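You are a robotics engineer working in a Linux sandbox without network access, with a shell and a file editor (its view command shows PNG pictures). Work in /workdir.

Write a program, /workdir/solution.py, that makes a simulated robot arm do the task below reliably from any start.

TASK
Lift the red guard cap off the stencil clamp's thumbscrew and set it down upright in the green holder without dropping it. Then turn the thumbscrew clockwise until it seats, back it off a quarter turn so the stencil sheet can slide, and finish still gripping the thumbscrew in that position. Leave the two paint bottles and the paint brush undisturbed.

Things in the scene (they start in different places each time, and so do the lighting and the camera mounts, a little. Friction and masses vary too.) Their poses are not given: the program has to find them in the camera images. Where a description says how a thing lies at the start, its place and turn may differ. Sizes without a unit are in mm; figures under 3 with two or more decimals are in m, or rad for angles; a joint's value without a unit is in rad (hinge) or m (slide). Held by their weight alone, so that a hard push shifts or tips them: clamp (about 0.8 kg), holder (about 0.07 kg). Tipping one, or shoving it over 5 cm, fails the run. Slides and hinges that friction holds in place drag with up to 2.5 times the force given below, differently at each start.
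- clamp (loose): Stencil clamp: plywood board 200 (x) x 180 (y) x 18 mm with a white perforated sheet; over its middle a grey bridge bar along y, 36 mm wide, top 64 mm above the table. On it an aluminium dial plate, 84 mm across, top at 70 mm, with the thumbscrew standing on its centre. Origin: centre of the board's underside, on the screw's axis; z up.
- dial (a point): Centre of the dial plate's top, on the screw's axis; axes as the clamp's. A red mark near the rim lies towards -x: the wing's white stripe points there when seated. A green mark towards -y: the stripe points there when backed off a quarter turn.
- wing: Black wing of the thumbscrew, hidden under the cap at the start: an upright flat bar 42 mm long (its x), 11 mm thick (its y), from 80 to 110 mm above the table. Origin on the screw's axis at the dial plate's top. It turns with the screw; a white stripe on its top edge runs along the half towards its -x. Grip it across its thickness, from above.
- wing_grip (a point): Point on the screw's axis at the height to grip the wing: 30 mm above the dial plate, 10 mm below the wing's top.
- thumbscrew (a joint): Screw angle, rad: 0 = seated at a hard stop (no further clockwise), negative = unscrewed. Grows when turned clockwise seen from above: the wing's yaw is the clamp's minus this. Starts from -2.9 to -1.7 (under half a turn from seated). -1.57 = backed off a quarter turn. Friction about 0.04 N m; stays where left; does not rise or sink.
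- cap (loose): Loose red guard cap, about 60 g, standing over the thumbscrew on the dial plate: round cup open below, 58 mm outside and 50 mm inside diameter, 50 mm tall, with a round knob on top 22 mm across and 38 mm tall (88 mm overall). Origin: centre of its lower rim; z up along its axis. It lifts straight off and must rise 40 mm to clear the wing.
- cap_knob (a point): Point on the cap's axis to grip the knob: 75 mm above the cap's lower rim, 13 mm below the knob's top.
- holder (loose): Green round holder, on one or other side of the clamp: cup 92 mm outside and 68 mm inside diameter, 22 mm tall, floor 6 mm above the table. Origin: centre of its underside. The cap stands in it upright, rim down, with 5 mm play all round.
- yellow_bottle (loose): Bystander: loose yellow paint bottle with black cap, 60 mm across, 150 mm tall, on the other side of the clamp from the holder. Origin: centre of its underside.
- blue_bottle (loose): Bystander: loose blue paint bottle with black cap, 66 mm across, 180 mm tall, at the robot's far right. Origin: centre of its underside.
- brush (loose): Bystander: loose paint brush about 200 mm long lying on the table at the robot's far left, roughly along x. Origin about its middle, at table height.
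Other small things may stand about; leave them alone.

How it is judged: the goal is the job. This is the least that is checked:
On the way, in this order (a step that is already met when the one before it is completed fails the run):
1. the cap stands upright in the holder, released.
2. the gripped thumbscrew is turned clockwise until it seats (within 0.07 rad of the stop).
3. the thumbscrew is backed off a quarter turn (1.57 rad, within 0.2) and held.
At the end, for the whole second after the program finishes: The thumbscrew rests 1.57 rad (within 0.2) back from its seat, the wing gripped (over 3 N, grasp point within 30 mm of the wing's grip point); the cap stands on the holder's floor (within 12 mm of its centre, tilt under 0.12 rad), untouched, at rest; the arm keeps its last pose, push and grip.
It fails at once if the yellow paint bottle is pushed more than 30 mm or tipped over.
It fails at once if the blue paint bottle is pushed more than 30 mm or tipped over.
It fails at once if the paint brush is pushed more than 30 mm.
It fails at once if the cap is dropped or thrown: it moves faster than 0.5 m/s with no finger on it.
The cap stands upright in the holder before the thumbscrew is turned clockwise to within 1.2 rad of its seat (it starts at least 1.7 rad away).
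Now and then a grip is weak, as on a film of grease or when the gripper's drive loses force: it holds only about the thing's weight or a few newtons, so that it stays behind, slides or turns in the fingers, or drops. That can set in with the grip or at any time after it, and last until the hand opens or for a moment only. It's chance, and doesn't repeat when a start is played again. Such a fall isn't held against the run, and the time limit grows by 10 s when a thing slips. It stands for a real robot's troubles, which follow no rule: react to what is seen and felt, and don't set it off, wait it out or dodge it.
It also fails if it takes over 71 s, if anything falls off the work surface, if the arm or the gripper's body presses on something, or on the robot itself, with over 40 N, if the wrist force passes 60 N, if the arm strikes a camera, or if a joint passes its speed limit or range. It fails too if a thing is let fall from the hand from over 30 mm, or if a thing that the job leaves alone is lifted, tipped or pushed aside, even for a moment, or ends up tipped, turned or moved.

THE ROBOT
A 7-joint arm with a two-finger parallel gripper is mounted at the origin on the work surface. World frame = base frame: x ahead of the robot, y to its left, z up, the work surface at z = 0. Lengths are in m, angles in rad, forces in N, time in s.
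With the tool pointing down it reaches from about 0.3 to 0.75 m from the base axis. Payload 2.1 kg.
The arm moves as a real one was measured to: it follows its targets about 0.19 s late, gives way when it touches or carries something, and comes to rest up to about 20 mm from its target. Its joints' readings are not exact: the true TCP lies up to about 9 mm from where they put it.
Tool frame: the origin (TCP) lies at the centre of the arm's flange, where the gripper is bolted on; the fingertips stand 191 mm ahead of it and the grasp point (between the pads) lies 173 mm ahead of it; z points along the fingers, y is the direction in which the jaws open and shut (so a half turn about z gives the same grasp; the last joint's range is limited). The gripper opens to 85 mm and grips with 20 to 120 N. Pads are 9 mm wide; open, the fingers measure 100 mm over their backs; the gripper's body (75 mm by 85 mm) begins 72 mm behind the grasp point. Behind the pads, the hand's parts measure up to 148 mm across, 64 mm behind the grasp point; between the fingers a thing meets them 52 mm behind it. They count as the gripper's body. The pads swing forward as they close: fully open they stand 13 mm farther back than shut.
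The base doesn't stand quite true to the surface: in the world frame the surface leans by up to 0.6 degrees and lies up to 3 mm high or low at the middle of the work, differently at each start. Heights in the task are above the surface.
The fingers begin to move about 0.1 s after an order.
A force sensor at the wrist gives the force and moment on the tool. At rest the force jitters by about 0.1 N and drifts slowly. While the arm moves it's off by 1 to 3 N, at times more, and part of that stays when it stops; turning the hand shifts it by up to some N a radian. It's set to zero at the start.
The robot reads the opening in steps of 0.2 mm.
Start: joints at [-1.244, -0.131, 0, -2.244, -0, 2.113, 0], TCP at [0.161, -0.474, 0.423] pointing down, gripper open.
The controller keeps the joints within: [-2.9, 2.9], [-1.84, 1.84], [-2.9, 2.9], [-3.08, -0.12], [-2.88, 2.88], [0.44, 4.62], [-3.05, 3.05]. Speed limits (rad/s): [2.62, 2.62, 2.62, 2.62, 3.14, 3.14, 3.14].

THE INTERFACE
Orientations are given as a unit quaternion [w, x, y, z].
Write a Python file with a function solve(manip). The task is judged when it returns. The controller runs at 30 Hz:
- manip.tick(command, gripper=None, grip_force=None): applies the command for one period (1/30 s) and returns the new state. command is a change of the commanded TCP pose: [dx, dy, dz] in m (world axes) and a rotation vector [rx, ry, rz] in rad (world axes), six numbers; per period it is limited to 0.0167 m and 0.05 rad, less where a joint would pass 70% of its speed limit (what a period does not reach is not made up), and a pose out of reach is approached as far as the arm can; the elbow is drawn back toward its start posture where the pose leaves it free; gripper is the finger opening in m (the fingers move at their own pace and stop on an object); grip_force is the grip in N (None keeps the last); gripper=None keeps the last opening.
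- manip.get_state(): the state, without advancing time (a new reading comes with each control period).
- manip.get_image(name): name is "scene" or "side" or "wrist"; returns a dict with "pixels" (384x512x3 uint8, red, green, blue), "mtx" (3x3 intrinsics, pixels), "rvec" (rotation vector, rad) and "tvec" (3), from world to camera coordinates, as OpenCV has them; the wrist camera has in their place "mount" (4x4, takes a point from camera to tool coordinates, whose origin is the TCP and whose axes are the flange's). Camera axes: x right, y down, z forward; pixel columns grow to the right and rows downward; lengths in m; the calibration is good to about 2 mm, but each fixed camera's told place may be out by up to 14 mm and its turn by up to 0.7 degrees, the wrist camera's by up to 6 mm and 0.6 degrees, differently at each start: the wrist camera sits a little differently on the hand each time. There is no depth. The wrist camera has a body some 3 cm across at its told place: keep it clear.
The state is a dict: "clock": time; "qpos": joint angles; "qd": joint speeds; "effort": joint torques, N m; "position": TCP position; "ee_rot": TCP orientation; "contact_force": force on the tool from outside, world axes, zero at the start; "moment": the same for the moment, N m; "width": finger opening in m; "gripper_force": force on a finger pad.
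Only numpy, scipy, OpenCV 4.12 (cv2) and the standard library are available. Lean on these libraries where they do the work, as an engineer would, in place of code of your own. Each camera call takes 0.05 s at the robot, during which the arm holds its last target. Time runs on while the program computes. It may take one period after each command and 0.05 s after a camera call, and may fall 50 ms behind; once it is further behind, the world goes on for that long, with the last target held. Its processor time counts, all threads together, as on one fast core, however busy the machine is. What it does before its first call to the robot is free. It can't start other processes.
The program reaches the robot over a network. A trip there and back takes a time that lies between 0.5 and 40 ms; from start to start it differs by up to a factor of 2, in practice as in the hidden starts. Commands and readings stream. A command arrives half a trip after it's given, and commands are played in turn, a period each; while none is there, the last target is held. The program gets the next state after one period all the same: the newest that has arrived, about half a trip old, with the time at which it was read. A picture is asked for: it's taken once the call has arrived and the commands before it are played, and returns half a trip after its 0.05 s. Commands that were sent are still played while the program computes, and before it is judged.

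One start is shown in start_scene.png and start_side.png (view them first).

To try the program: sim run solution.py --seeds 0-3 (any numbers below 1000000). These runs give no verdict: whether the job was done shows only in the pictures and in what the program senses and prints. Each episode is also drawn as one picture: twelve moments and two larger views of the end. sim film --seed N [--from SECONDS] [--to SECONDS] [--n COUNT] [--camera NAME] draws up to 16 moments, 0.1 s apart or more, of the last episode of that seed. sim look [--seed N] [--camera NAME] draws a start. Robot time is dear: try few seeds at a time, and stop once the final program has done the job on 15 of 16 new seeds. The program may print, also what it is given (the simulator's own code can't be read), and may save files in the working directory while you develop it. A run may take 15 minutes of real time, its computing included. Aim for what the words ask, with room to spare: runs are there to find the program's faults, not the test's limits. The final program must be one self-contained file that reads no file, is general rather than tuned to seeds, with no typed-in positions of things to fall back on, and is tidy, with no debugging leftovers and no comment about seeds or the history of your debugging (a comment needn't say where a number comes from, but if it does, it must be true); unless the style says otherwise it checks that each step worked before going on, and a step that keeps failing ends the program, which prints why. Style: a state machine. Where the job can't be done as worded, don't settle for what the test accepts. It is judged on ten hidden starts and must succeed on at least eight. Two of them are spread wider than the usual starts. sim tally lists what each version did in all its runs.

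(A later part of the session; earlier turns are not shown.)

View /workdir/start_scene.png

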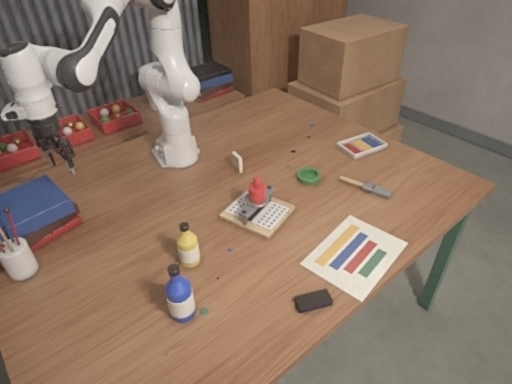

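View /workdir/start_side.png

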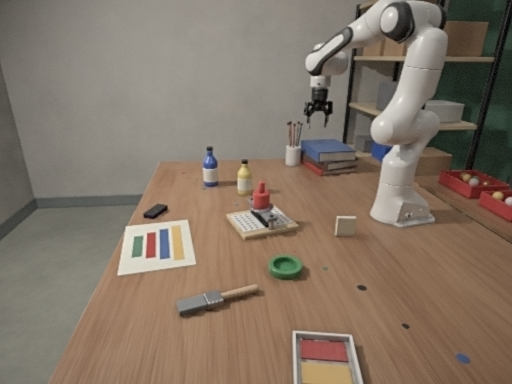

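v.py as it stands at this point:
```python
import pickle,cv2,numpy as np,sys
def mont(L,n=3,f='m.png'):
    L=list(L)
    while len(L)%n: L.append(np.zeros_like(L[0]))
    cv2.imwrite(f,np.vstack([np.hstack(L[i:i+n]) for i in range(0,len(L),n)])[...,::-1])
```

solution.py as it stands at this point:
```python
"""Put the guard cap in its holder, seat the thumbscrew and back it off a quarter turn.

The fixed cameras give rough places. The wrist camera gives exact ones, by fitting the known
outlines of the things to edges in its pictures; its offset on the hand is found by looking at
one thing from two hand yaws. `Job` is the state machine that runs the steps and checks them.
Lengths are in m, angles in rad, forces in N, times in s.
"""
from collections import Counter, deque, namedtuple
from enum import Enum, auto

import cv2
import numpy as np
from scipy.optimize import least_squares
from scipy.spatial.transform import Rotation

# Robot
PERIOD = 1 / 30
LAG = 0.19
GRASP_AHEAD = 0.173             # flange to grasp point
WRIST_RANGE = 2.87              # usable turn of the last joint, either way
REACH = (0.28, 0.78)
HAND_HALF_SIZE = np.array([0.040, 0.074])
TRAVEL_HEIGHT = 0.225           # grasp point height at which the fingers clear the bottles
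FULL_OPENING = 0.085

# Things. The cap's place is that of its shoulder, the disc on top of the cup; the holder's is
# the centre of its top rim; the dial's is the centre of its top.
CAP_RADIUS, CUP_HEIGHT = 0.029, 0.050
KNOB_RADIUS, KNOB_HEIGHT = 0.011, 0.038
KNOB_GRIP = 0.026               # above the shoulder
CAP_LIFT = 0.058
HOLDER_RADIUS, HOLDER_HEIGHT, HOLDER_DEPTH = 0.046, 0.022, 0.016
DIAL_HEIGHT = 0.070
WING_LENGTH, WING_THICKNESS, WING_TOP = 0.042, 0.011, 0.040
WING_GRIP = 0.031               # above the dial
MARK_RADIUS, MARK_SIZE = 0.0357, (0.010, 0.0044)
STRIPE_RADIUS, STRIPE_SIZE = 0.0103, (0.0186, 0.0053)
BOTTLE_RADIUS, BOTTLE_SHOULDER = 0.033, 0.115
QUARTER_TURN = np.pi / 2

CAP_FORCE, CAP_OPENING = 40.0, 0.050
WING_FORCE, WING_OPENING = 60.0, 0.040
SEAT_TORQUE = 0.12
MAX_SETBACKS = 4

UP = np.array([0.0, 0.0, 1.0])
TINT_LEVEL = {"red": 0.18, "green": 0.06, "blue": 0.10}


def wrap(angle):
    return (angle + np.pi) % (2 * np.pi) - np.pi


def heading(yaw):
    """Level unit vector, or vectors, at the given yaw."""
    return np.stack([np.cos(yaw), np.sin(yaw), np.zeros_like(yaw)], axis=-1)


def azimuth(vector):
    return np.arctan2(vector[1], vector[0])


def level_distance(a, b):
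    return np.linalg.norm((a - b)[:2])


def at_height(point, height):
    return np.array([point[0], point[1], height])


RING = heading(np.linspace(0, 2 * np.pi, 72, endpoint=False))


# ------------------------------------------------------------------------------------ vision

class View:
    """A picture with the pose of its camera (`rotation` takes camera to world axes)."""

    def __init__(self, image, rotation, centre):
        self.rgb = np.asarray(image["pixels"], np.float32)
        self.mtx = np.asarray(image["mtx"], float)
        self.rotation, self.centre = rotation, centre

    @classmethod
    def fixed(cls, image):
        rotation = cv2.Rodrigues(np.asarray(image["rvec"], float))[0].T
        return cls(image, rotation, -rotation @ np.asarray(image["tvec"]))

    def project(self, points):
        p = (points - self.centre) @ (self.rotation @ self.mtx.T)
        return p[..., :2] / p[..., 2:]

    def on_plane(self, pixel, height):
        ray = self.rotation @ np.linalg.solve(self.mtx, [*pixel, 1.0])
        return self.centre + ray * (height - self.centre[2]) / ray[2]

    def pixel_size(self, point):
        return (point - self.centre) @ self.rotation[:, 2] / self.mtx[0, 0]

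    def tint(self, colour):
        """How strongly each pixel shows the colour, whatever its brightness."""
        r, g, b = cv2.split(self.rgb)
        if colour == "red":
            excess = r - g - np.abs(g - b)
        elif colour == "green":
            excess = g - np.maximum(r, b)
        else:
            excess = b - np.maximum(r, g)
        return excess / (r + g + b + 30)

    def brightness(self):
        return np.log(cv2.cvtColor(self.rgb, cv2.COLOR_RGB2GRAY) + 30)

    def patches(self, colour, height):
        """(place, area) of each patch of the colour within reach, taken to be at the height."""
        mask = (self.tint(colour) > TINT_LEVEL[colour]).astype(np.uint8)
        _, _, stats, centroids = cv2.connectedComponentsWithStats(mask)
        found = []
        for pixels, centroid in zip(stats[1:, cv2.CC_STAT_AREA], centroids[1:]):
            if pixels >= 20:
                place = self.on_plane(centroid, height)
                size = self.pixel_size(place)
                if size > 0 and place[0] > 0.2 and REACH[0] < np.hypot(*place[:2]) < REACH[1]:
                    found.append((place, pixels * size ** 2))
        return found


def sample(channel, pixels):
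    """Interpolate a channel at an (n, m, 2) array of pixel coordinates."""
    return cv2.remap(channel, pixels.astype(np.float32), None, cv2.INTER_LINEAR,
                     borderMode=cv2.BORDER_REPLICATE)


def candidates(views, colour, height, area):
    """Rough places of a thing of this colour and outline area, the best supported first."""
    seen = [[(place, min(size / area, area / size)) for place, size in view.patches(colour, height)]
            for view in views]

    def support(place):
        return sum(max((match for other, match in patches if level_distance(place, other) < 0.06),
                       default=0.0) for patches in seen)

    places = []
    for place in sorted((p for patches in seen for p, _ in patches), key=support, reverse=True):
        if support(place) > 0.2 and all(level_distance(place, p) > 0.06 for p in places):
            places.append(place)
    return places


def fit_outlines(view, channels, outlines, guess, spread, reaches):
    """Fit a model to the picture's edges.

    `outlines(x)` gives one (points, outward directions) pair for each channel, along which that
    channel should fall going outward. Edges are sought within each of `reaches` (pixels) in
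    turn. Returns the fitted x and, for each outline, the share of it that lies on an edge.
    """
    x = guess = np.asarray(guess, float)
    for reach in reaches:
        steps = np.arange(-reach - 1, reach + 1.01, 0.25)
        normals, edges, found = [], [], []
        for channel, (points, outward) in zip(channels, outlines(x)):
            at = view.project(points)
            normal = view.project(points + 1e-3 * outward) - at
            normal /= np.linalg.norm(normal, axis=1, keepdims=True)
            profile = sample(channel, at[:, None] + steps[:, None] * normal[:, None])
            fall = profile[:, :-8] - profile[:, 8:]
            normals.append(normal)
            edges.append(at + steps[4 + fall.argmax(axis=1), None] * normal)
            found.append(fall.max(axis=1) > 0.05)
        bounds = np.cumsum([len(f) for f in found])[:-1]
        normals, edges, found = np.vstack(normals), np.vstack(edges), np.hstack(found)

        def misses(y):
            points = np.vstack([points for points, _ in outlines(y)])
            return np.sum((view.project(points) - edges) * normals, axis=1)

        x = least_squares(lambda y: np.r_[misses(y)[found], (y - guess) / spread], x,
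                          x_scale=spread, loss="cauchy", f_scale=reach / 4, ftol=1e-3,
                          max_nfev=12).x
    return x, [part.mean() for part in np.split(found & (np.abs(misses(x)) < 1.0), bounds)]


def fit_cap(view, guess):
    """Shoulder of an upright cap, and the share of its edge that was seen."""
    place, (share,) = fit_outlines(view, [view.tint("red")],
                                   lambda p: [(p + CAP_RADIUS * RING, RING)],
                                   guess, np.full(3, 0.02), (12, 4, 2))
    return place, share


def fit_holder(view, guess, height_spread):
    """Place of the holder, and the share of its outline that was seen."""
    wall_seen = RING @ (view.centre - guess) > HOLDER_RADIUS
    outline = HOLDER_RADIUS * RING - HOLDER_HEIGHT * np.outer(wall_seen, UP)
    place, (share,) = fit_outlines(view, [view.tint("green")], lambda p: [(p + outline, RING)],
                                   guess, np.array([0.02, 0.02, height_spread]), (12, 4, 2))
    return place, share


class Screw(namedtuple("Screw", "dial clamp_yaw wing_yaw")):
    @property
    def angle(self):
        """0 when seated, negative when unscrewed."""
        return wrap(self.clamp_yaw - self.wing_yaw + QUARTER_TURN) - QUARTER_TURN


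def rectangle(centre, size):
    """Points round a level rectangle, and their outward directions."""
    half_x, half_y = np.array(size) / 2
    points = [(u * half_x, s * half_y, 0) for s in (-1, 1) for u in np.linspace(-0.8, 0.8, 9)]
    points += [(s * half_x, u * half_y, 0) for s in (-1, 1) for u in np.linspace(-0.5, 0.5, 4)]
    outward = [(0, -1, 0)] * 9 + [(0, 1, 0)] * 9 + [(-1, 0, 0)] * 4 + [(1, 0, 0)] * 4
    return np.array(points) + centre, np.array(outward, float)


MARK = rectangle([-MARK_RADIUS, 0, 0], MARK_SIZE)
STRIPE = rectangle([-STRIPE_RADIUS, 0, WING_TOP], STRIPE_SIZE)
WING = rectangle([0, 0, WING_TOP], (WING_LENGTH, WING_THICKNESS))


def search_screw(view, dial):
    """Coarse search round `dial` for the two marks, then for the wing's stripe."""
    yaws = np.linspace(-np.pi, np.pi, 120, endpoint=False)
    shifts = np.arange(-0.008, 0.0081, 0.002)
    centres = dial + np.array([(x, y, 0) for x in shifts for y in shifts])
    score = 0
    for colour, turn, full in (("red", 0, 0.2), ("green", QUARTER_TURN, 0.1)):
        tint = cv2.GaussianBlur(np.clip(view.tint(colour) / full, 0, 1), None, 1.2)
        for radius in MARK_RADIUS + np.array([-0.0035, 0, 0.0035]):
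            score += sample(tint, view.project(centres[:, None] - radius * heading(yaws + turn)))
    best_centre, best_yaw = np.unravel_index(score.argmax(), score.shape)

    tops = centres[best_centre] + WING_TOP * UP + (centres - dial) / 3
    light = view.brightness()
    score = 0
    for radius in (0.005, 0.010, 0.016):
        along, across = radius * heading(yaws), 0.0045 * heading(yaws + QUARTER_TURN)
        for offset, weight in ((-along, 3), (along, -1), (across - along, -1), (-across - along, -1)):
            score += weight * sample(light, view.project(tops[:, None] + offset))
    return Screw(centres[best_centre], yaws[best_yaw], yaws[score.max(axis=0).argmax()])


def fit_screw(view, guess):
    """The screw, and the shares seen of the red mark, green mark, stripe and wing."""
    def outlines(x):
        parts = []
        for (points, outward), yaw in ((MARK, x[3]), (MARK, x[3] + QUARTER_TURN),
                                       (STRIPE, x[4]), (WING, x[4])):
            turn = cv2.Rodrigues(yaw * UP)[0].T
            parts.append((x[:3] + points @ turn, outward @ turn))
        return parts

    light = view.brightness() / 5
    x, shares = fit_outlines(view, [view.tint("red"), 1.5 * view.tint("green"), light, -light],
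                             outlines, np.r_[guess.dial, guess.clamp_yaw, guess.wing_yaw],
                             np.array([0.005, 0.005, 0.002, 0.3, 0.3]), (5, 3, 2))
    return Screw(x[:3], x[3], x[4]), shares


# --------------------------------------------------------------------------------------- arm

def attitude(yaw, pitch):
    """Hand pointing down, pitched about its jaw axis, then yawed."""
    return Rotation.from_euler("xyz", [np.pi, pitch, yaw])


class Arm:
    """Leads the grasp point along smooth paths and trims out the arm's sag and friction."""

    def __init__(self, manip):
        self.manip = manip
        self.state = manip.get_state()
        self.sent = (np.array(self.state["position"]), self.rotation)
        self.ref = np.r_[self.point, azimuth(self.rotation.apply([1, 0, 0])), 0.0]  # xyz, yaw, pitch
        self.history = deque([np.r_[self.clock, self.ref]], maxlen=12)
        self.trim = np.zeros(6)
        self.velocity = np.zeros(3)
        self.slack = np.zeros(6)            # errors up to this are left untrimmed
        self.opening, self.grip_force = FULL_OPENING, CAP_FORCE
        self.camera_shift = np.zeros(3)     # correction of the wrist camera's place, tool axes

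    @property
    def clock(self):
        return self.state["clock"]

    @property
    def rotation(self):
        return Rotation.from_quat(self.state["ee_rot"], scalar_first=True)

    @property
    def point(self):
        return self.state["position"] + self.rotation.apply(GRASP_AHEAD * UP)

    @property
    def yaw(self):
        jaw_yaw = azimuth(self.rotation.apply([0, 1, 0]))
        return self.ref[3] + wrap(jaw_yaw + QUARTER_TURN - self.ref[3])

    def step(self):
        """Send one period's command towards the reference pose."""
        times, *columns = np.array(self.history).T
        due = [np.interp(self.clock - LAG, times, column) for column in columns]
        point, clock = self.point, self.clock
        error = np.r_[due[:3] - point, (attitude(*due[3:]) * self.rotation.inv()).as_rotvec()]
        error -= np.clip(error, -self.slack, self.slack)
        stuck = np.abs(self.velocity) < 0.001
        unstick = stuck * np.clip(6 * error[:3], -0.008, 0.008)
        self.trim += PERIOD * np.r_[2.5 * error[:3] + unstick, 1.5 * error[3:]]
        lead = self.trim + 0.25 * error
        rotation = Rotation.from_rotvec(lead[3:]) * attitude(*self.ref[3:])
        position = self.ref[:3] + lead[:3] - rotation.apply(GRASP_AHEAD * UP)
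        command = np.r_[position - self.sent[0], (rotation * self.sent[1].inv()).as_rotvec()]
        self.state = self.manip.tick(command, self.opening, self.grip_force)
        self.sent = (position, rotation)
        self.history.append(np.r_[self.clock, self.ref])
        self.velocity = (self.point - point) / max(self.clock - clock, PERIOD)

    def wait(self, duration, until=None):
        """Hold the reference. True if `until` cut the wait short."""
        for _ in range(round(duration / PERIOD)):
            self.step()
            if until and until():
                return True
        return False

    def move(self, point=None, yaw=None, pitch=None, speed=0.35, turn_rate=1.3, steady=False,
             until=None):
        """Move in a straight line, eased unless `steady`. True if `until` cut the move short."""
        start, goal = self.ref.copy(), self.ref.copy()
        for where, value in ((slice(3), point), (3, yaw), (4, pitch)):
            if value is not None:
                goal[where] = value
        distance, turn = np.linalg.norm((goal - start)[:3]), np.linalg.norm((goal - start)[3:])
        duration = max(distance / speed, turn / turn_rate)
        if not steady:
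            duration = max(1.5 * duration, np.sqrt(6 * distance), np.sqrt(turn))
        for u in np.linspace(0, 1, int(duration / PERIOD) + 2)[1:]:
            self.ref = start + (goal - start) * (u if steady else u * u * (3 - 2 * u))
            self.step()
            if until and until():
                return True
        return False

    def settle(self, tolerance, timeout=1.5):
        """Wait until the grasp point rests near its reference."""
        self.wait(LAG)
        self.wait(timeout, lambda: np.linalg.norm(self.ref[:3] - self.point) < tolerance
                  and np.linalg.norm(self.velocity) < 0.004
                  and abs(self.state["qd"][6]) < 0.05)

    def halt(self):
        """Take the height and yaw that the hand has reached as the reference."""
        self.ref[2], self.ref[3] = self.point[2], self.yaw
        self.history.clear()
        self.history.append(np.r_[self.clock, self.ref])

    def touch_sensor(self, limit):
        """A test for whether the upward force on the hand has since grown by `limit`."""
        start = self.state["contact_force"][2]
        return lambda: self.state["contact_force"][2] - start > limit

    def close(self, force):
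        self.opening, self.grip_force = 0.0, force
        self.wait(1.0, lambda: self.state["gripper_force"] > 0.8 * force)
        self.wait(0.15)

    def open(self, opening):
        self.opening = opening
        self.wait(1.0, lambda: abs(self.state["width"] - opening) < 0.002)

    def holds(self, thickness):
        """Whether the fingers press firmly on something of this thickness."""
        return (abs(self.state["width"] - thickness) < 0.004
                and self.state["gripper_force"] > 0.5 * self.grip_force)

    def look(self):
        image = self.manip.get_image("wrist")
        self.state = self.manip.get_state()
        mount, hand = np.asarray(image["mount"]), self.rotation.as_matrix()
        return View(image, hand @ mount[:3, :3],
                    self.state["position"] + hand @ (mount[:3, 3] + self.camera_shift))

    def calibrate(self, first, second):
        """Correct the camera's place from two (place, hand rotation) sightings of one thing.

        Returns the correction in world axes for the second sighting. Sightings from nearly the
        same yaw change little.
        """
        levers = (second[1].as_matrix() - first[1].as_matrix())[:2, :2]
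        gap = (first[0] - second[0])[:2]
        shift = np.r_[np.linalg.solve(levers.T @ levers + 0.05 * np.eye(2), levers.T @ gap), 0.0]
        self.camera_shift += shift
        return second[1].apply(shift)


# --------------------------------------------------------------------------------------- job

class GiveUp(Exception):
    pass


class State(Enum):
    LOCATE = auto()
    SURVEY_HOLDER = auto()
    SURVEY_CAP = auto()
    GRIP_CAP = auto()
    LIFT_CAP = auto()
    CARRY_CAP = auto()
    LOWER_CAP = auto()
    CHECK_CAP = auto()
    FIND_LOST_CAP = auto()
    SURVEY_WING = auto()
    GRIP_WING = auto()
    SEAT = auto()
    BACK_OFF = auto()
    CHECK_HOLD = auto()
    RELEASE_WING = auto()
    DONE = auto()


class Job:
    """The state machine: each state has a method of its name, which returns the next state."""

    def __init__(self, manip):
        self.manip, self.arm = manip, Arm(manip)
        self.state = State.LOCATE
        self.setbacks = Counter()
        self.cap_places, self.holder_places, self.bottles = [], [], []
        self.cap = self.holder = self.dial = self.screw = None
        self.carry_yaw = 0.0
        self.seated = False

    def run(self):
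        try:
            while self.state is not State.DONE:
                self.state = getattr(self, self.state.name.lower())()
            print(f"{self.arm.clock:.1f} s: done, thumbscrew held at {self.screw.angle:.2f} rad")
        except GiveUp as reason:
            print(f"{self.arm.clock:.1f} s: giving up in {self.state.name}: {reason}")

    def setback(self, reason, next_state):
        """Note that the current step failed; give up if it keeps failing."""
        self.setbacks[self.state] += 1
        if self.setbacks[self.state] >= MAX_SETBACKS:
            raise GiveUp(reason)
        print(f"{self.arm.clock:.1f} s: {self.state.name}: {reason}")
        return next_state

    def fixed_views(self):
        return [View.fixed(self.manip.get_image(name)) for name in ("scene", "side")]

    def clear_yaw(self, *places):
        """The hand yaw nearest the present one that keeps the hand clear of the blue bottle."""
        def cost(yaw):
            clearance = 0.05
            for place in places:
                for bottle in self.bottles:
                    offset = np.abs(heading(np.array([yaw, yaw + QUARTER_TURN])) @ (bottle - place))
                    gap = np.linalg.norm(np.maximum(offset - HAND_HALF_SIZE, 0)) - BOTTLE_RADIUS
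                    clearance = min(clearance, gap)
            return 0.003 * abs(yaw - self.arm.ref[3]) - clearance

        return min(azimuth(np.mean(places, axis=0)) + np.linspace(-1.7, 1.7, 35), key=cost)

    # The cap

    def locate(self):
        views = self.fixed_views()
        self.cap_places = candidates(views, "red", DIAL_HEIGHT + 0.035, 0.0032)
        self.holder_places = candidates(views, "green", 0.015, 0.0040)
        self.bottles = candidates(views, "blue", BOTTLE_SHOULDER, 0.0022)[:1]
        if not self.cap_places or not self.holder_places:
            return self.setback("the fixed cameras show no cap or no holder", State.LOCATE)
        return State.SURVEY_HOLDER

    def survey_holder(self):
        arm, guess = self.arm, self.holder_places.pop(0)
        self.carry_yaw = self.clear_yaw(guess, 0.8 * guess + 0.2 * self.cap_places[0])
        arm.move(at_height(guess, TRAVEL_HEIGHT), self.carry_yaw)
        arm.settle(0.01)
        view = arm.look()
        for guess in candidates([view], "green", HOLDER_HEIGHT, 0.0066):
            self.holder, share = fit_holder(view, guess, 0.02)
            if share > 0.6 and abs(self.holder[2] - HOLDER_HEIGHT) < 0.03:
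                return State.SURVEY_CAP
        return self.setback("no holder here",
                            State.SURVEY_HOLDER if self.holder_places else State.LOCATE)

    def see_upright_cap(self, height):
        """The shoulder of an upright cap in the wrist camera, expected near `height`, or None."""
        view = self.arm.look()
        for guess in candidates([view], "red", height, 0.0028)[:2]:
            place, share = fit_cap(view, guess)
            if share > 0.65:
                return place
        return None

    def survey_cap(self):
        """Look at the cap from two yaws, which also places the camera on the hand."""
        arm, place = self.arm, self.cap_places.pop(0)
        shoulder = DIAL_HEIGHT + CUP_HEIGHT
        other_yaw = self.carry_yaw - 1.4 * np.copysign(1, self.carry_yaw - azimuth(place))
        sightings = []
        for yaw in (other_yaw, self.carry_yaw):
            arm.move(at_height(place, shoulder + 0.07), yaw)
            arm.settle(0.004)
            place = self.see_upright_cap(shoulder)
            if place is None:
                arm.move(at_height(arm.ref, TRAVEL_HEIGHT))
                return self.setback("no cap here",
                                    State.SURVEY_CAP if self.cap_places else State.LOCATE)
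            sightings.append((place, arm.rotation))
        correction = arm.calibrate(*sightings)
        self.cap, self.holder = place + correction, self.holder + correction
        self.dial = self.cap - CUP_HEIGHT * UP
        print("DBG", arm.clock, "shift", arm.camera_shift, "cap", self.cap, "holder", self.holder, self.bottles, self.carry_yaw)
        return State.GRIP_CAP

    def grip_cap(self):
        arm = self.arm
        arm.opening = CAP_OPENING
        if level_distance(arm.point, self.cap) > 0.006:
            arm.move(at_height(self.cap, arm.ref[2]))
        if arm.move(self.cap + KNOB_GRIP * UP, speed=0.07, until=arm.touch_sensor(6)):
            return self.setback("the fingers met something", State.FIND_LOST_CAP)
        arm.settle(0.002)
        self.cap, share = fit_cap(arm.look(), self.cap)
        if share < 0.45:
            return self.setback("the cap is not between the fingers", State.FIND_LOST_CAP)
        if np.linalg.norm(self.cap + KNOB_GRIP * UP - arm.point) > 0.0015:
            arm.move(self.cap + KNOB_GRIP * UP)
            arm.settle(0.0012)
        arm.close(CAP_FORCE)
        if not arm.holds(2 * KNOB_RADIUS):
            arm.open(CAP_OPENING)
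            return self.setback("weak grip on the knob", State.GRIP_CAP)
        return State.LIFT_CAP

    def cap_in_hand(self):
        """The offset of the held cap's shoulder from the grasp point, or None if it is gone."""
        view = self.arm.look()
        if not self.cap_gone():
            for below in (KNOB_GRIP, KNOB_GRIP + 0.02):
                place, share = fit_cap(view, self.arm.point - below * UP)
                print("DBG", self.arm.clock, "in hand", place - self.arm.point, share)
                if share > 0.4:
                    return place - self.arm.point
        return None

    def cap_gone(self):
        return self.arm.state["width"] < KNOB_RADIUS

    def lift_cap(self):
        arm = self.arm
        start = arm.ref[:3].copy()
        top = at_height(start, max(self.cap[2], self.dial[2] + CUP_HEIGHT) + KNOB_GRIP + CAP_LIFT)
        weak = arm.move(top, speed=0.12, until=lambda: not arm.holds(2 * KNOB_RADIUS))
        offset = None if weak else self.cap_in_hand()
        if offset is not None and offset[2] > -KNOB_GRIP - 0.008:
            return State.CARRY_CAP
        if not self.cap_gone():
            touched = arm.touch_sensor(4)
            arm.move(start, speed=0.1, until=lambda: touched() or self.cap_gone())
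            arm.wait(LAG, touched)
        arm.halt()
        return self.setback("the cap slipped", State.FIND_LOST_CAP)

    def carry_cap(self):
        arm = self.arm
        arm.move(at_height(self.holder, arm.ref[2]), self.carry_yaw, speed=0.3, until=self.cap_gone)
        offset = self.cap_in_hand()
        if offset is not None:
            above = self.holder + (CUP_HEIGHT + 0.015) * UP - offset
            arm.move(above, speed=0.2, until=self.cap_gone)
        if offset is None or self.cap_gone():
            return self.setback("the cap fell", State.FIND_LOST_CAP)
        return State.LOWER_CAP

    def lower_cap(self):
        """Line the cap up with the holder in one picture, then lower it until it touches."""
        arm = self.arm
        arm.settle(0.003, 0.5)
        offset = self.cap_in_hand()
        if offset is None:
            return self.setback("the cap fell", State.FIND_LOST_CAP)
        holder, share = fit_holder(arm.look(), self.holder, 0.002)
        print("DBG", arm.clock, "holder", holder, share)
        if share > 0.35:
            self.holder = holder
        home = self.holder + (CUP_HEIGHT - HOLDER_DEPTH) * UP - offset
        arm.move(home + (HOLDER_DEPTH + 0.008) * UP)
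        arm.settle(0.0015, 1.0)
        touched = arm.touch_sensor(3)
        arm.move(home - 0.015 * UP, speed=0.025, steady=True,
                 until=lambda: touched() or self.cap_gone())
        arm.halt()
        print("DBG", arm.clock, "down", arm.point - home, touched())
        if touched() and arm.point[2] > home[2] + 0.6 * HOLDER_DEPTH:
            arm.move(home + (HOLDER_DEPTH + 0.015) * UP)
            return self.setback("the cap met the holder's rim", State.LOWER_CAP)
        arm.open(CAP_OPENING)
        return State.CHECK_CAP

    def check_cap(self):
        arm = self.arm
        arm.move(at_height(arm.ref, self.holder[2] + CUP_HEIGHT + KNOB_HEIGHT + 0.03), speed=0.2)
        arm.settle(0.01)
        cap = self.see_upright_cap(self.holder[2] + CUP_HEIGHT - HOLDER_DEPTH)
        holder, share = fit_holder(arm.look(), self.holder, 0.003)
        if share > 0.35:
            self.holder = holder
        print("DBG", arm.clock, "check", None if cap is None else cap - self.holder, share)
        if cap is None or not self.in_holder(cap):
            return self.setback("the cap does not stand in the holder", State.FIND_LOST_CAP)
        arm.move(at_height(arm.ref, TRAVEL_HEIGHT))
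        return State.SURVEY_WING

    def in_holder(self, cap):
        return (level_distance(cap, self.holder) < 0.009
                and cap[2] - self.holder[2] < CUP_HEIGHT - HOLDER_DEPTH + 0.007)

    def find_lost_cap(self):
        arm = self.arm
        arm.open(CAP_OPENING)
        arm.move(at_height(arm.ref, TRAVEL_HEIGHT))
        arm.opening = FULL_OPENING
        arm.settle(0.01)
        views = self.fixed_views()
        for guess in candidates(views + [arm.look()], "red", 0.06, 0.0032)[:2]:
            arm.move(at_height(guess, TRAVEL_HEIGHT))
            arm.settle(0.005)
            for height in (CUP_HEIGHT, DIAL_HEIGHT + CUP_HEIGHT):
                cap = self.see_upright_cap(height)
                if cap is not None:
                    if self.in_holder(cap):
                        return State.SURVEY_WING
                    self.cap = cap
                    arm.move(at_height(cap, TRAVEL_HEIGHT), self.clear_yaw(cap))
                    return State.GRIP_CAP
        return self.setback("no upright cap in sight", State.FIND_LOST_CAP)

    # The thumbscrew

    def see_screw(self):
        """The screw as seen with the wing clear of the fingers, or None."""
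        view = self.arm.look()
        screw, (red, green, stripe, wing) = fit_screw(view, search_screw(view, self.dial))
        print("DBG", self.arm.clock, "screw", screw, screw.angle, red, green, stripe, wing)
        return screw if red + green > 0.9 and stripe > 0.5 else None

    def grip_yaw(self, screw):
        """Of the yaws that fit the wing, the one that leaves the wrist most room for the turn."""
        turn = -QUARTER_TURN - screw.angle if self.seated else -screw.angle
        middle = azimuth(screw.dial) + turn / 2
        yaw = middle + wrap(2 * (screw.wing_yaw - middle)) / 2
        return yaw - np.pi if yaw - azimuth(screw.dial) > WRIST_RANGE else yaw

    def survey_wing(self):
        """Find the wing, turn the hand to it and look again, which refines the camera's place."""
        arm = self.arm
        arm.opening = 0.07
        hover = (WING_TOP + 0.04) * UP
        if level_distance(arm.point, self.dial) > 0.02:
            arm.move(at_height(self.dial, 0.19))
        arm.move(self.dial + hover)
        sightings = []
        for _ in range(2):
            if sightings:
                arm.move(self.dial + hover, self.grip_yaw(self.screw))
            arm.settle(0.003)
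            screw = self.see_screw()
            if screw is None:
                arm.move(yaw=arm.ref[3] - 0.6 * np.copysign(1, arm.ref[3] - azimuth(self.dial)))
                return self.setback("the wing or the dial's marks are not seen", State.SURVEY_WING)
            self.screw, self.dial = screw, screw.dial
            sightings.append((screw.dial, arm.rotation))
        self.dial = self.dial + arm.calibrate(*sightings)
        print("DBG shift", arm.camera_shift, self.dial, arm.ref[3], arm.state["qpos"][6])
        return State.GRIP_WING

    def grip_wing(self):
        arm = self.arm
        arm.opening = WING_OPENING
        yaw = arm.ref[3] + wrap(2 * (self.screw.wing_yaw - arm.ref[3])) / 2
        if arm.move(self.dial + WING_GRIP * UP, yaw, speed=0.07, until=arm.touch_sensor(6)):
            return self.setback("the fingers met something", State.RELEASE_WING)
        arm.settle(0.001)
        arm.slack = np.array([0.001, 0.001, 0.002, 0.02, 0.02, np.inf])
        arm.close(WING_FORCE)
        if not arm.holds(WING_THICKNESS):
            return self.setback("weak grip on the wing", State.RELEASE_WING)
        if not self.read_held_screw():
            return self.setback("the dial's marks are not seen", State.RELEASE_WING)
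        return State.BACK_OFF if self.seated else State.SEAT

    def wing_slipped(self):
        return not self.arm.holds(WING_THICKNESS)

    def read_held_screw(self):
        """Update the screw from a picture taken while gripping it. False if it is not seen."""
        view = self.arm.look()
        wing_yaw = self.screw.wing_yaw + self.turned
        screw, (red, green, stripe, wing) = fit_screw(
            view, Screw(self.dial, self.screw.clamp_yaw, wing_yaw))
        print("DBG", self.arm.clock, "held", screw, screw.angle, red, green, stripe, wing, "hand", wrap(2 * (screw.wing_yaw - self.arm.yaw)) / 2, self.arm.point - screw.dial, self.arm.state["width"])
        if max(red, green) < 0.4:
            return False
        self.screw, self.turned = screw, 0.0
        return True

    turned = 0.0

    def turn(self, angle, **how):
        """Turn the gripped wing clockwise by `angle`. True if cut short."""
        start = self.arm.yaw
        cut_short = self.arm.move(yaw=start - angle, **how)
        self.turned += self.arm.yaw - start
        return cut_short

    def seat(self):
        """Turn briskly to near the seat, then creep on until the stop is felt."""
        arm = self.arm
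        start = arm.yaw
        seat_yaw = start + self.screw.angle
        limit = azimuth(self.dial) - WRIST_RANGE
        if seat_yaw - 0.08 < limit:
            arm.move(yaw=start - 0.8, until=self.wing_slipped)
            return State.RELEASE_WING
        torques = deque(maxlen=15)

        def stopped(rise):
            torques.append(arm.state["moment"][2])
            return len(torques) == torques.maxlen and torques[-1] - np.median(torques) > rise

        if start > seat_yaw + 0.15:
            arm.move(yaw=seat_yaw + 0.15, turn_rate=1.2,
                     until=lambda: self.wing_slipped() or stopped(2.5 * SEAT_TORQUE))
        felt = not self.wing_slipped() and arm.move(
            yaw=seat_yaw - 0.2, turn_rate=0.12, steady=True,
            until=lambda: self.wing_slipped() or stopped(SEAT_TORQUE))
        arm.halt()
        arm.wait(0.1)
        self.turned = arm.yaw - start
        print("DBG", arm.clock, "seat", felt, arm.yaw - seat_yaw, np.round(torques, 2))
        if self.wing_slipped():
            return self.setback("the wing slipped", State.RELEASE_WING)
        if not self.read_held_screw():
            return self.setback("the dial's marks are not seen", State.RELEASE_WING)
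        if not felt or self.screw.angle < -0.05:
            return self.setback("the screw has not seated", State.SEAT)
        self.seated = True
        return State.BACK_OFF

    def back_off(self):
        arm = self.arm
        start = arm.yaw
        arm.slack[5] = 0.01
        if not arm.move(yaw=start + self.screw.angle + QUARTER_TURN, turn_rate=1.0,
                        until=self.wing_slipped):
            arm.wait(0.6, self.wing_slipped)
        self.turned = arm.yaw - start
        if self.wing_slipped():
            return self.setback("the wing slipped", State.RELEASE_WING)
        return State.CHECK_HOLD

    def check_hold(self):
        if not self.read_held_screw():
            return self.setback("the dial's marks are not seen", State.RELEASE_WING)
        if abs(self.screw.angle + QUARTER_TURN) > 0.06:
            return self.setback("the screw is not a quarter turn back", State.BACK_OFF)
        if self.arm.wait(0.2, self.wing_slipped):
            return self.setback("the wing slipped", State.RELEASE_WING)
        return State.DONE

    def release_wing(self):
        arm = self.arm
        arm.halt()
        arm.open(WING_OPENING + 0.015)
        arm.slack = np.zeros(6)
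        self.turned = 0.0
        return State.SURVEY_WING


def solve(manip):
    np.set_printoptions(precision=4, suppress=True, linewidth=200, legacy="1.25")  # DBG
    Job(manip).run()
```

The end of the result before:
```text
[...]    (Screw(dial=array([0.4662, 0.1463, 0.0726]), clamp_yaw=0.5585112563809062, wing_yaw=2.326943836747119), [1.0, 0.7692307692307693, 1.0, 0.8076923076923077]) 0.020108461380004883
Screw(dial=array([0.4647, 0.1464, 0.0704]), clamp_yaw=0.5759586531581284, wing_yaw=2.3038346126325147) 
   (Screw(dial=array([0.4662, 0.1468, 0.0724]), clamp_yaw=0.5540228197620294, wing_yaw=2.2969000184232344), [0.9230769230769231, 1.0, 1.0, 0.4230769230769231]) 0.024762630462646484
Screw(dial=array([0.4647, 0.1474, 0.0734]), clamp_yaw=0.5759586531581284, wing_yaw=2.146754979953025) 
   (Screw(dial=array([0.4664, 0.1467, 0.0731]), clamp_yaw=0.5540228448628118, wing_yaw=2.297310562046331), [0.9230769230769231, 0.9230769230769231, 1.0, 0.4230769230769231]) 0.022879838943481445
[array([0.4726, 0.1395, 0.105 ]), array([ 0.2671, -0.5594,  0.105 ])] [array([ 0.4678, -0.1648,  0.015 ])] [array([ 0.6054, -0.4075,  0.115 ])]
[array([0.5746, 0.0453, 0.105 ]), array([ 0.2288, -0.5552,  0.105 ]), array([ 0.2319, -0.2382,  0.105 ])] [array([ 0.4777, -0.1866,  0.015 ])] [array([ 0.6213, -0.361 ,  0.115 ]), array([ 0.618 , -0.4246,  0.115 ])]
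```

```bash
cd /workdir; sed -i 's/candidates(views, "blue"/candidates(views[:1], "blue"/' solution.py; cat solution.py rec.py > dev.py; sim run dev.py --seeds 0-2
```

```text
seed 0: ran (20.23 s, 0.05 s of it while the program computed)
  peaks (forces smoothed over 0.04 s; joint_speed as a share of its limit): {'wrist_N': 1.41, 'joint_speed': 0.42}
  printed:
    6.4 s: SURVEY_CAP: no cap here
    11.5 s: SURVEY_CAP: no cap here
    14.8 s: SURVEY_CAP: no cap here
    17.6 s: SURVEY_HOLDER: no holder here
    18.0 s: SURVEY_HOLDER: no holder here
    18.4 s: SURVEY_HOLDER: no holder here
    18.9 s: giving up in SURVEY_HOLDER: no holder here
    data/r002_fc31.pkl
seed 1: ran (22.12 s)
  peaks (forces smoothed over 0.04 s; joint_speed as a share of its limit): {'wrist_N': 1.37, 'joint_speed': 0.25}
  printed:
    5.4 s: SURVEY_CAP: no cap here
    10.4 s: SURVEY_CAP: no cap here
    15.5 s: SURVEY_CAP: no cap here
    20.8 s: giving up in SURVEY_CAP: no cap here
    data/r003_b918.pkl
seed 2: ran (23.49 s)
  peaks (forces smoothed over 0.04 s; joint_speed as a share of its limit): {'wrist_N': 1.38, 'joint_speed': 0.55}
  printed:
    7.8 s: SURVEY_CAP: no cap here
    12.0 s: SURVEY_CAP: no cap here
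    15.3 s: SURVEY_CAP: no cap here
    18.6 s: SURVEY_HOLDER: no holder here
    19.1 s: SURVEY_HOLDER: no holder here
    22.2 s: giving up in SURVEY_CAP: no cap here
    data/r004_beeb.pkl
seed 0 drawn, picture: /workdir/pics/film_7_0.png
seed 1 drawn, picture: /workdir/pics/film_7_1.png
seed 2 drawn, picture: /workdir/pics/film_7_2.png
3 run
```

```bash
cd /workdir; cat >> v.py <<'E'
def wv(d,s,sh=np.zeros(3)):
    from solution import View,Rotation
    R=Rotation.from_quat(s['ee_rot'],scalar_first=True).as_matrix();M=np.array(d['mount'])
    return View(d,R@M[:3,:3],s['position']+R@(M[:3,3]+sh))
import glob
def load(n): return pickle.load(open(glob.glob(f'data/r{n:03d}_*')[0],'rb'))
np.set_printoptions(precision=4,suppress=True,linewidth=200,legacy='1.25')
E
python3 -c "
from v import *
from solution import *
L=[]
for k in (2,3,4):
  log,ims=load(k)
  for n,d,s in ims[3:4]:
    v=wv(d,s); print(v.patches('red',.12)); c=candidates([v],'red',.12,.0028); print(c,[fit_cap(v,g) for g in c]); L.append(d['pixels'])
mont(L)
"
```

View /workdir/m.png

```text
[(array([0.449 , 0.1432, 0.12  ]), 1.4220017531687022e-05), (array([0.4784, 0.0527, 0.12  ]), 6.14678605860533e-05), (array([0.5344, 0.0658, 0.12  ]), 2.5958942660972655e-05), (array([0.5408, 0.076 , 0.12  ]), 2.103941806180897e-05), (array([0.5525, 0.0687, 0.12  ]), 2.102787431259177e-05), (array([0.5621, 0.0414, 0.12  ]), 2.9367830561425227e-05), (array([0.6048, 0.0245, 0.12  ]), 0.0025655398350277647), (array([ 0.632 , -0.0088,  0.12  ]), 8.063987971054631e-05)]
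[array([0.5621, 0.0414, 0.12  ]), array([ 0.632 , -0.0088,  0.12  ])] [(array([0.5609, 0.0417, 0.1486]), 0.06944444444444445), (array([ 0.6781, -0.025 ,  0.0166]), 0.1527777777777778)]
[(array([0.3923, 0.1294, 0.12  ]), 1.1989989560147002e-05), (array([0.3987, 0.1193, 0.12  ]), 1.5165556763722909e-05), (array([0.4039, 0.1366, 0.12  ]), 1.2359509697461073e-05), (array([0.4347, 0.1248, 0.12  ]), 9.449688587170799e-06), (array([0.47  , 0.1427, 0.12  ]), 0.0024347077204733246)]
[array([0.4347, 0.1248, 0.12  ])] [(array([0.4303, 0.1327, 0.1208]), 0.027777777777777776)]
[(array([ 0.3612, -0.0811,  0.12  ]), 2.5097512175510527e-05), (array([ 0.3667, -0.0704,  0.12  ]), 2.0875167141530663e-05), (array([ 0.3786, -0.0764,  0.12  ]), 2.141445860880473e-05), (array([ 0.3873, -0.1019,  0.12  ]), 2.0216087217408687e-05), (array([ 0.4246, -0.1141,  0.12  ]), 0.002338516254361839), (array([0.4232, 0.0016, 0.12  ]), 6.634459559645613e-05)]
[array([ 0.3786, -0.0764,  0.12  ])] [(array([ 0.3863, -0.0742,  0.1239]), 0.041666666666666664)]
```

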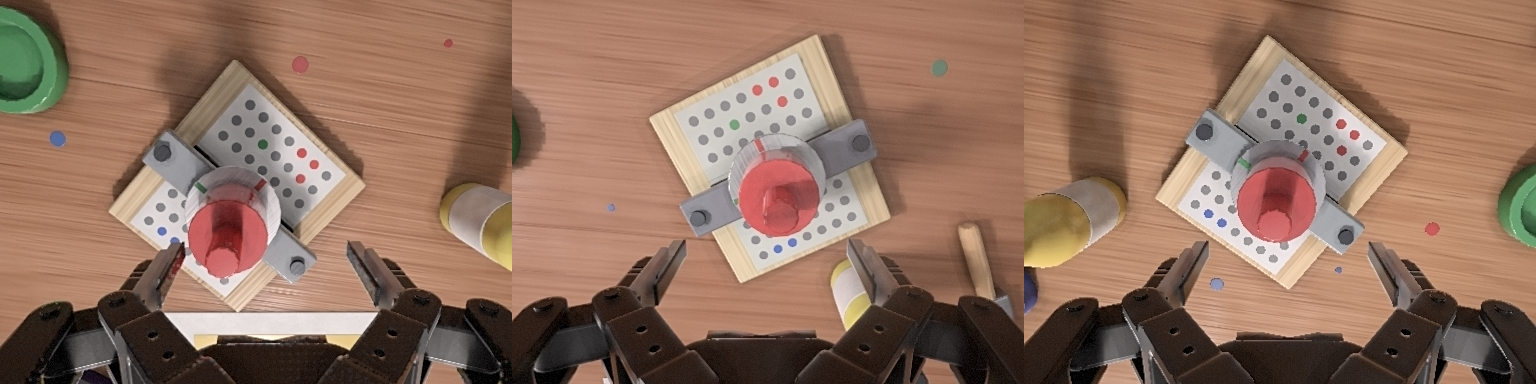

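```bash
cd /workdir; python3 - <<'E'
s=open('solution.py').read()
a=s.index('    seen = [[(place, min'); b=s.index('def fit_outlines')
s=s[:a]+'''    seen = [(place, min(size / area, area / size))
            for view in views for place, size in view.patches(colour, height)]
    seen = [(place, match) for place, match in seen if match > 0.25]

    def support(patch):
        return patch[1] + sum(match for place, match in seen if level_distance(place, patch[0]) < 0.06)

    places = []
    for place, _ in sorted(seen, key=support, reverse=True):
        if all(level_distance(place, other) > 0.06 for other in places):
            places.append(place)
    return places


'''+s[b:]
s=s.replace("if size > 0 and place[0] > 0.2 and REACH[0] < np.hypot(*place[:2]) < REACH[1]:","if size > 0 and within_reach(place):")
s=s.replace('''RING = heading(''','''def within_reach(point):
    """Whether the point lies ahead of the robot where it can work with the hand down."""
    return REACH[0] < np.hypot(*point[:2]) < REACH[1] and abs(azimuth(point)) < 1.0


RING = heading(''')
s=s.replace("REACH = (0.28, 0.78)","REACH = (0.27, 0.82)")
open('solution.py','w').write(s)
E
python3 -c "
from v import *
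from solution import *
for k in (2,3,4):
  log,ims=load(k);V=[View.fixed(i[1]) for i in ims[:2]]
  print(candidates(V,'red',.105,.0032),candidates(V,'green',.015,.004),candidates(V[:1],'blue',.115,.0022))
  for n,d,s in ims[3:4]:
    v=wv(d,s); c=candidates([v],'red',.12,.0028); print([fit_cap(v,g) for g in c])
"; cat solution.py rec.py > dev.py; sim run dev.py --seeds 0-2
```

```text
[array([0.5945, 0.0587, 0.105 ]), array([ 0.2319, -0.2382,  0.105 ])] [array([ 0.4777, -0.1866,  0.015 ])] [array([ 0.618 , -0.4246,  0.115 ])]
[(array([0.6036, 0.0251, 0.1255]), 0.9027777777777778)]
[array([0.4726, 0.1395, 0.105 ])] [array([ 0.4678, -0.1648,  0.015 ])] [array([ 0.6054, -0.4075,  0.115 ])]
[(array([0.471 , 0.1432, 0.1203]), 0.9722222222222222)]
[array([ 0.4215, -0.1056,  0.105 ]), array([ 0.244 , -0.2232,  0.105 ])] [array([0.4011, 0.1869, 0.015 ])] [array([ 0.6244, -0.3995,  0.115 ])]
[(array([ 0.4271, -0.1139,  0.1173]), 1.0)]
seed 0: ran (59.11 s)
  peaks (forces smoothed over 0.04 s; joint_speed as a share of its limit): {'wrist_N': 13.57, 'joint_speed': 0.41}
  printed:
    DBG 8.2917 shift [-0.0057  0.0014  0.    ] cap [0.5988 0.022  0.1242] holder [ 0.499  -0.2058  0.0272] [array([ 0.618 , -0.4246,  0.115 ])] -1.2198278734300485
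    12.7 s: LIFT_CAP: the cap slipped
    DBG 22.1083 in hand [ 0.0007  0.0006 -0.0287] 0.6111111111111112
    DBG 23.425 in hand [ 0.      0.0008 -0.0287] 0.5972222222222222
    DBG 24.9083 in hand [ 0.0004  0.0008 -0.0281] 0.5555555555555556
    DBG 24.9667 holder [ 0.5006 -0.2027  0.0272] 0.5555555555555556
    DBG 27.7333 down [ 0.0017 -0.0003 -0.0035] True
    DBG 29.6667 check [0.0009 0.002  0.0373] 0.6944444444444444
    DBG 33.4833 screw Screw(dial=array([0.5978, 0.023 , 0.0789]), clamp_yaw=-0.5622383366243155, wing_yaw=1.6035861461562244) -2.1658244827805397 1.0 1.0 0.9615384615384616 0.46153846153846156
    DBG 37.0667 screw Screw(dial=array([0.597 , 0.0217, 0.075 ]), clamp_yaw=-0.5588089404224224, wing_yaw=1.5881382693779673) -2.1469472098003894 0.8846153846153846 1.0 1.0 0.6923076923076923
    DBG shift [-0.0051  0.0019  0.    ] [0.5975 0.0223 0.075 ] 1.6035861461562242 -1.542921559150525
    DBG 40.45 held Screw(dial=array([0.5981, 0.0234, 0.076 ]), clamp_yaw=-0.5586018614988049, wing_yaw=1.5816764840175135) -2.140278345516318 0.7307692307692307 0.9230769230769231 1.0 0.6923076923076923 hand -0.006198313386896359 [ 0.0008 -0.0012  0.0323] 0.008607
    DBG 45.9833 seat False -0.17831280874062005 [0.31 0.32 0.32 0.34 0.32 0.33 0.34 0.33 0.33 0.34 0.34 0.34 0.34 0.35 0.35]
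    DBG 46.0333 held Screw(dial=array([0.6005, 0.0195, 0.0779]), clamp_yaw=-0.6609449781203208, wing_yaw=-0.6720561485846014) 0.011111170464280562 0.7307692307692307 0.7307692307692307 1.0 0.5769230769230769 hand 0.056558903197549526 [-0.0006 -0.0006  0.0303] 0.008607
    46.0 s: SEAT: the screw has not seated
    DBG 47.8 seat False -0.17900288390207586 [0.31 0.31 0.31 0.3  0.32 0.3  0.3  0.31 0.31 0.31 0.32 0.31 0.31 0.32 0.32]
    DBG 47.85 held Screw(dial=array([0.5984, 0.0242, 0.077 ]), clamp_yaw=-0.6609449781203208, wing_yaw=-0.8809507522843893) 0.2200057741640684 0.0 0.0 1.0 0.6923076923076923 hand 0.014191183135589203 [-0.0007  0.0001  0.0312] 0.008607
    47.9 s: SEAT: the dial's marks are not seen
    DBG 49.9 screw Screw(dial=array([0.599 , 0.022 , 0.0752]), clamp_yaw=-0.8440043048900908, wing_yaw=-0.8552099262917432) 0.011205621401652266 0.9230769230769231 0.6923076923076923 0.8461538461538461 0.6538461538461539
    DBG 50.825 screw Screw(dial=array([0.5987, 0.0223, 0.0765]), clamp_yaw=-0.8360639332411169, wing_yaw=-0.864732460919539) 0.02866852767842154 0.7307692307692307 1.0 1.0 0.7307692307692307
    DBG shift [-0.005   0.0021  0.    ] [0.5985 0.0221 0.0765] -0.8552099262917432 0.897505266879747
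    DBG 53.775 held Screw(dial=array([0.5991, 0.0236, 0.0761]), clamp_yaw=-0.8421313911721654, wing_yaw=-0.8545969246079587) 0.012465533435793041 0.8461538461538461 0.8076923076923077 1.0 0.5769230769230769 hand 0.007906773897716768 [ 0.     -0.0006  0.033 ] 0.008607
    DBG 54.5083 seat True -0.031316710082892274 [0.02 0.   0.01 0.02 0.01 0.01 0.02 0.01 0.01 0.04 0.04 0.08 0.1  0.13 0.15]
    DBG 54.5583 held Screw(dial=array([0.5991, 0.0236, 0.076 ]), clamp_yaw=-0.8431096759872535, wing_yaw=-0.8652140063353028) 0.02210433034804904 0.8461538461538461 0.7307692307692307 1.0 0.5769230769230769 hand 0.016067737374720004 [-0.     -0.0006  0.0331] 0.008607
    DBG 57.6083 held Screw(dial=array([0.5978, 0.0237, 0.0753]), clamp_yaw=-0.8494561761437142, wing_yaw=0.6653651735883487) -1.5148213497320628 1.0 0.9615384615384616 0.8846153846153846 0.5 hand -0.047398185683555916 [ 0.0003 -0.0003  0.0337] 0.008607
    57.8 s: done, thumbscrew held at -1.51 rad
    data/r007_fc31.pkl
seed 1: ran (37.78 s)
  peaks (forces smoothed over 0.04 s; joint_speed as a share of its limit): {'wrist_N': 11.92, 'joint_speed': 0.41}
  printed:
    DBG 6.9583 shift [-0.0045 -0.0033  0.    ] cap [0.4659 0.1459 0.121 ] holder [ 0.4566 -0.1674  0.0259] [array([ 0.6054, -0.4075,  0.115 ])] -1.2793851405540284
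    DBG 10.7583 in hand [ 0.0002 -0.0003 -0.0259] 0.625
    DBG 12.4083 in hand [-0.0001  0.0002 -0.0248] 0.6388888888888888
    DBG 13.9333 in hand [-0.0003  0.0001 -0.0245] 0.5555555555555556
    DBG 13.9833 holder [ 0.4583 -0.1645  0.0249] 0.5416666666666666
    DBG 16.65 down [ 0.0009 -0.0003 -0.0006] True
    DBG 18.6833 check [0.0013 0.0001 0.0352] 0.7083333333333334
    DBG 22.6 screw Screw(dial=array([0.4659, 0.1489, 0.0782]), clamp_yaw=0.567651705565209, wing_yaw=2.2911640659107566) -1.7235123603455476 1.0 0.11538461538461539 0.9615384615384616 0.7307692307692307
    DBG 27.125 screw Screw(dial=array([0.4674, 0.1469, 0.073 ]), clamp_yaw=0.5523124247698182, wing_yaw=2.2895641171567305) -1.7372516923869123 0.9615384615384616 0.9615384615384616 1.0 0.6153846153846154
    DBG shift [-0.0032 -0.0035  0.    ] [0.4664 0.1477 0.073 ] 2.2911640659107566 -1.9861552581351742
    DBG 29.175 held Screw(dial=array([0.4674, 0.1501, 0.0714]), clamp_yaw=0.542594069140471, wing_yaw=2.287121111317338) -1.744527042176867 0.8461538461538461 0.9230769230769231 1.0 0.4230769230769231 hand -0.00352735690981687 [ 0.0011 -0.0015  0.0335] 0.008607
    DBG 33.2083 seat True -0.02626943773747492 [0.19 0.18 0.19 0.18 0.19 0.19 0.19 0.19 0.18 0.19 0.19 0.19 0.24 0.28 0.31]
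    DBG 33.2583 held Screw(dial=array([0.4685, 0.1497, 0.0717]), clamp_yaw=0.568281603065951, wing_yaw=0.5595011859469021) 0.008780417119048423 0.8461538461538461 0.5 1.0 0.5384615384615384 hand 0.03981125183176504 [-0.0012 -0.0011  0.0332] 0.008607
    DBG 36.275 held Screw(dial=array([0.4671, 0.1502, 0.072 ]), clamp_yaw=0.5451557987320181, wing_yaw=2.079545433457536) -1.534389634725518 0.8461538461538461 0.9230769230769231 1.0 0.34615384615384615 hand -0.016462435977363743 [ 0.0003 -0.0016  0.0329] 0.008607
    36.5 s: done, thumbscrew held at -1.53 rad
    data/r005_b918.pkl
seed 2: ran (51.19 s)
  peaks (forces smoothed over 0.04 s; joint_speed as a share of its limit): {'wrist_N': 5.99, 'joint_speed': 0.55}
  printed:
    DBG 9.325 shift [-0.0062  0.0015  0.    ] cap [ 0.4212 -0.1167  0.1164] holder [0.4131 0.1721 0.0202] [array([ 0.6244, -0.3995,  0.115 ])] -1.2272513338312119
    DBG 13.325 in hand [ 0.0006  0.0002 -0.0258] 0.5833333333333334
    DBG 14.8417 in hand [ 0.0005  0.0001 -0.0271] 0.5972222222222222
    DBG 16.3333 in hand [-0.      0.0005 -0.0257] 0.5138888888888888
    DBG 16.3833 holder [0.4118 0.1747 0.0228] 0.6527777777777778
    DBG 18.4833 down [ 0.0002  0.0001 -0.0015] True
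    DBG 20.5167 check [ 0.0015 -0.      0.0355] 0.7222222222222222
    DBG 24.3667 screw Screw(dial=array([ 0.4214, -0.1162,  0.0696]), clamp_yaw=-0.4844242516017822, wing_yaw=2.03350562031001) -2.517929871911792 1.0 1.0 0.8846153846153846 0.7307692307692307
    DBG 28.5167 screw Screw(dial=array([ 0.4207, -0.1162,  0.0682]), clamp_yaw=-0.47687710808429656, wing_yaw=2.056222347344403) -2.5330994554286996 0.9230769230769231 1.0 1.0 0.7692307692307693
    DBG shift [-0.0063  0.0018  0.    ] [ 0.421  -0.1162  0.0682] 2.0335056203100104 -2.27040888587048
    31.7 s: GRIP_WING: weak grip on the wing
    DBG 34.4083 screw Screw(dial=array([ 0.4198, -0.1163,  0.0681]), clamp_yaw=-0.4779792550497719, wing_yaw=2.048882898127223) -2.526862153176995 1.0 1.0 1.0 0.6923076923076923
    DBG 34.825 screw Screw(dial=array([ 0.4197, -0.1165,  0.0681]), clamp_yaw=-0.477259592615048, wing_yaw=2.051365187233002) -2.52862477984805 1.0 1.0 1.0 0.6538461538461539
    DBG shift [-0.0063  0.0018  0.    ] [ 0.4197 -0.1165  0.0681] 2.048882898127223 -2.32009482562454
    37.8 s: GRIP_WING: weak grip on the wing
    DBG 40.275 screw Screw(dial=array([ 0.4187, -0.1174,  0.0687]), clamp_yaw=-0.48496255317939985, wing_yaw=2.0487681460801213) -2.533730699259521 0.9230769230769231 1.0 1.0 0.7307692307692307
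    DBG 40.6583 screw Screw(dial=array([ 0.4185, -0.1173,  0.0688]), clamp_yaw=-0.47957393100657736, wing_yaw=2.0464142795303997) -2.525988210536977 1.0 1.0 1.0 0.6153846153846154
    DBG shift [-0.0063  0.0018  0.    ] [ 0.4185 -0.1173  0.0688] 2.0487681460801213 -2.32015782391208
    43.8 s: GRIP_WING: weak grip on the wing
    DBG 46.4083 screw Screw(dial=array([ 0.4171, -0.1177,  0.0683]), clamp_yaw=-0.48197701757094813, wing_yaw=2.057403778128335) -2.539380795699283 1.0 1.0 1.0 0.6923076923076923
    DBG 46.7917 screw Screw(dial=array([ 0.4172, -0.1179,  0.0685]), clamp_yaw=-0.48785611699237724, wing_yaw=2.04879639394331) -2.536652510935687 0.9615384615384616 1.0 1.0 0.6153846153846154
    DBG shift [-0.0063  0.0018  0.    ] [ 0.4172 -0.1179  0.0685] 2.057403778128335 -2.320064405176226
    49.9 s: giving up in GRIP_WING: weak grip on the wing
    data/r006_beeb.pkl
seed 0 drawn, picture: /workdir/pics/film_10_0.png
seed 1 drawn, picture: /workdir/pics/film_10_1.png
seed 2 drawn, picture: /workdir/pics/film_10_2.png
3 run
```

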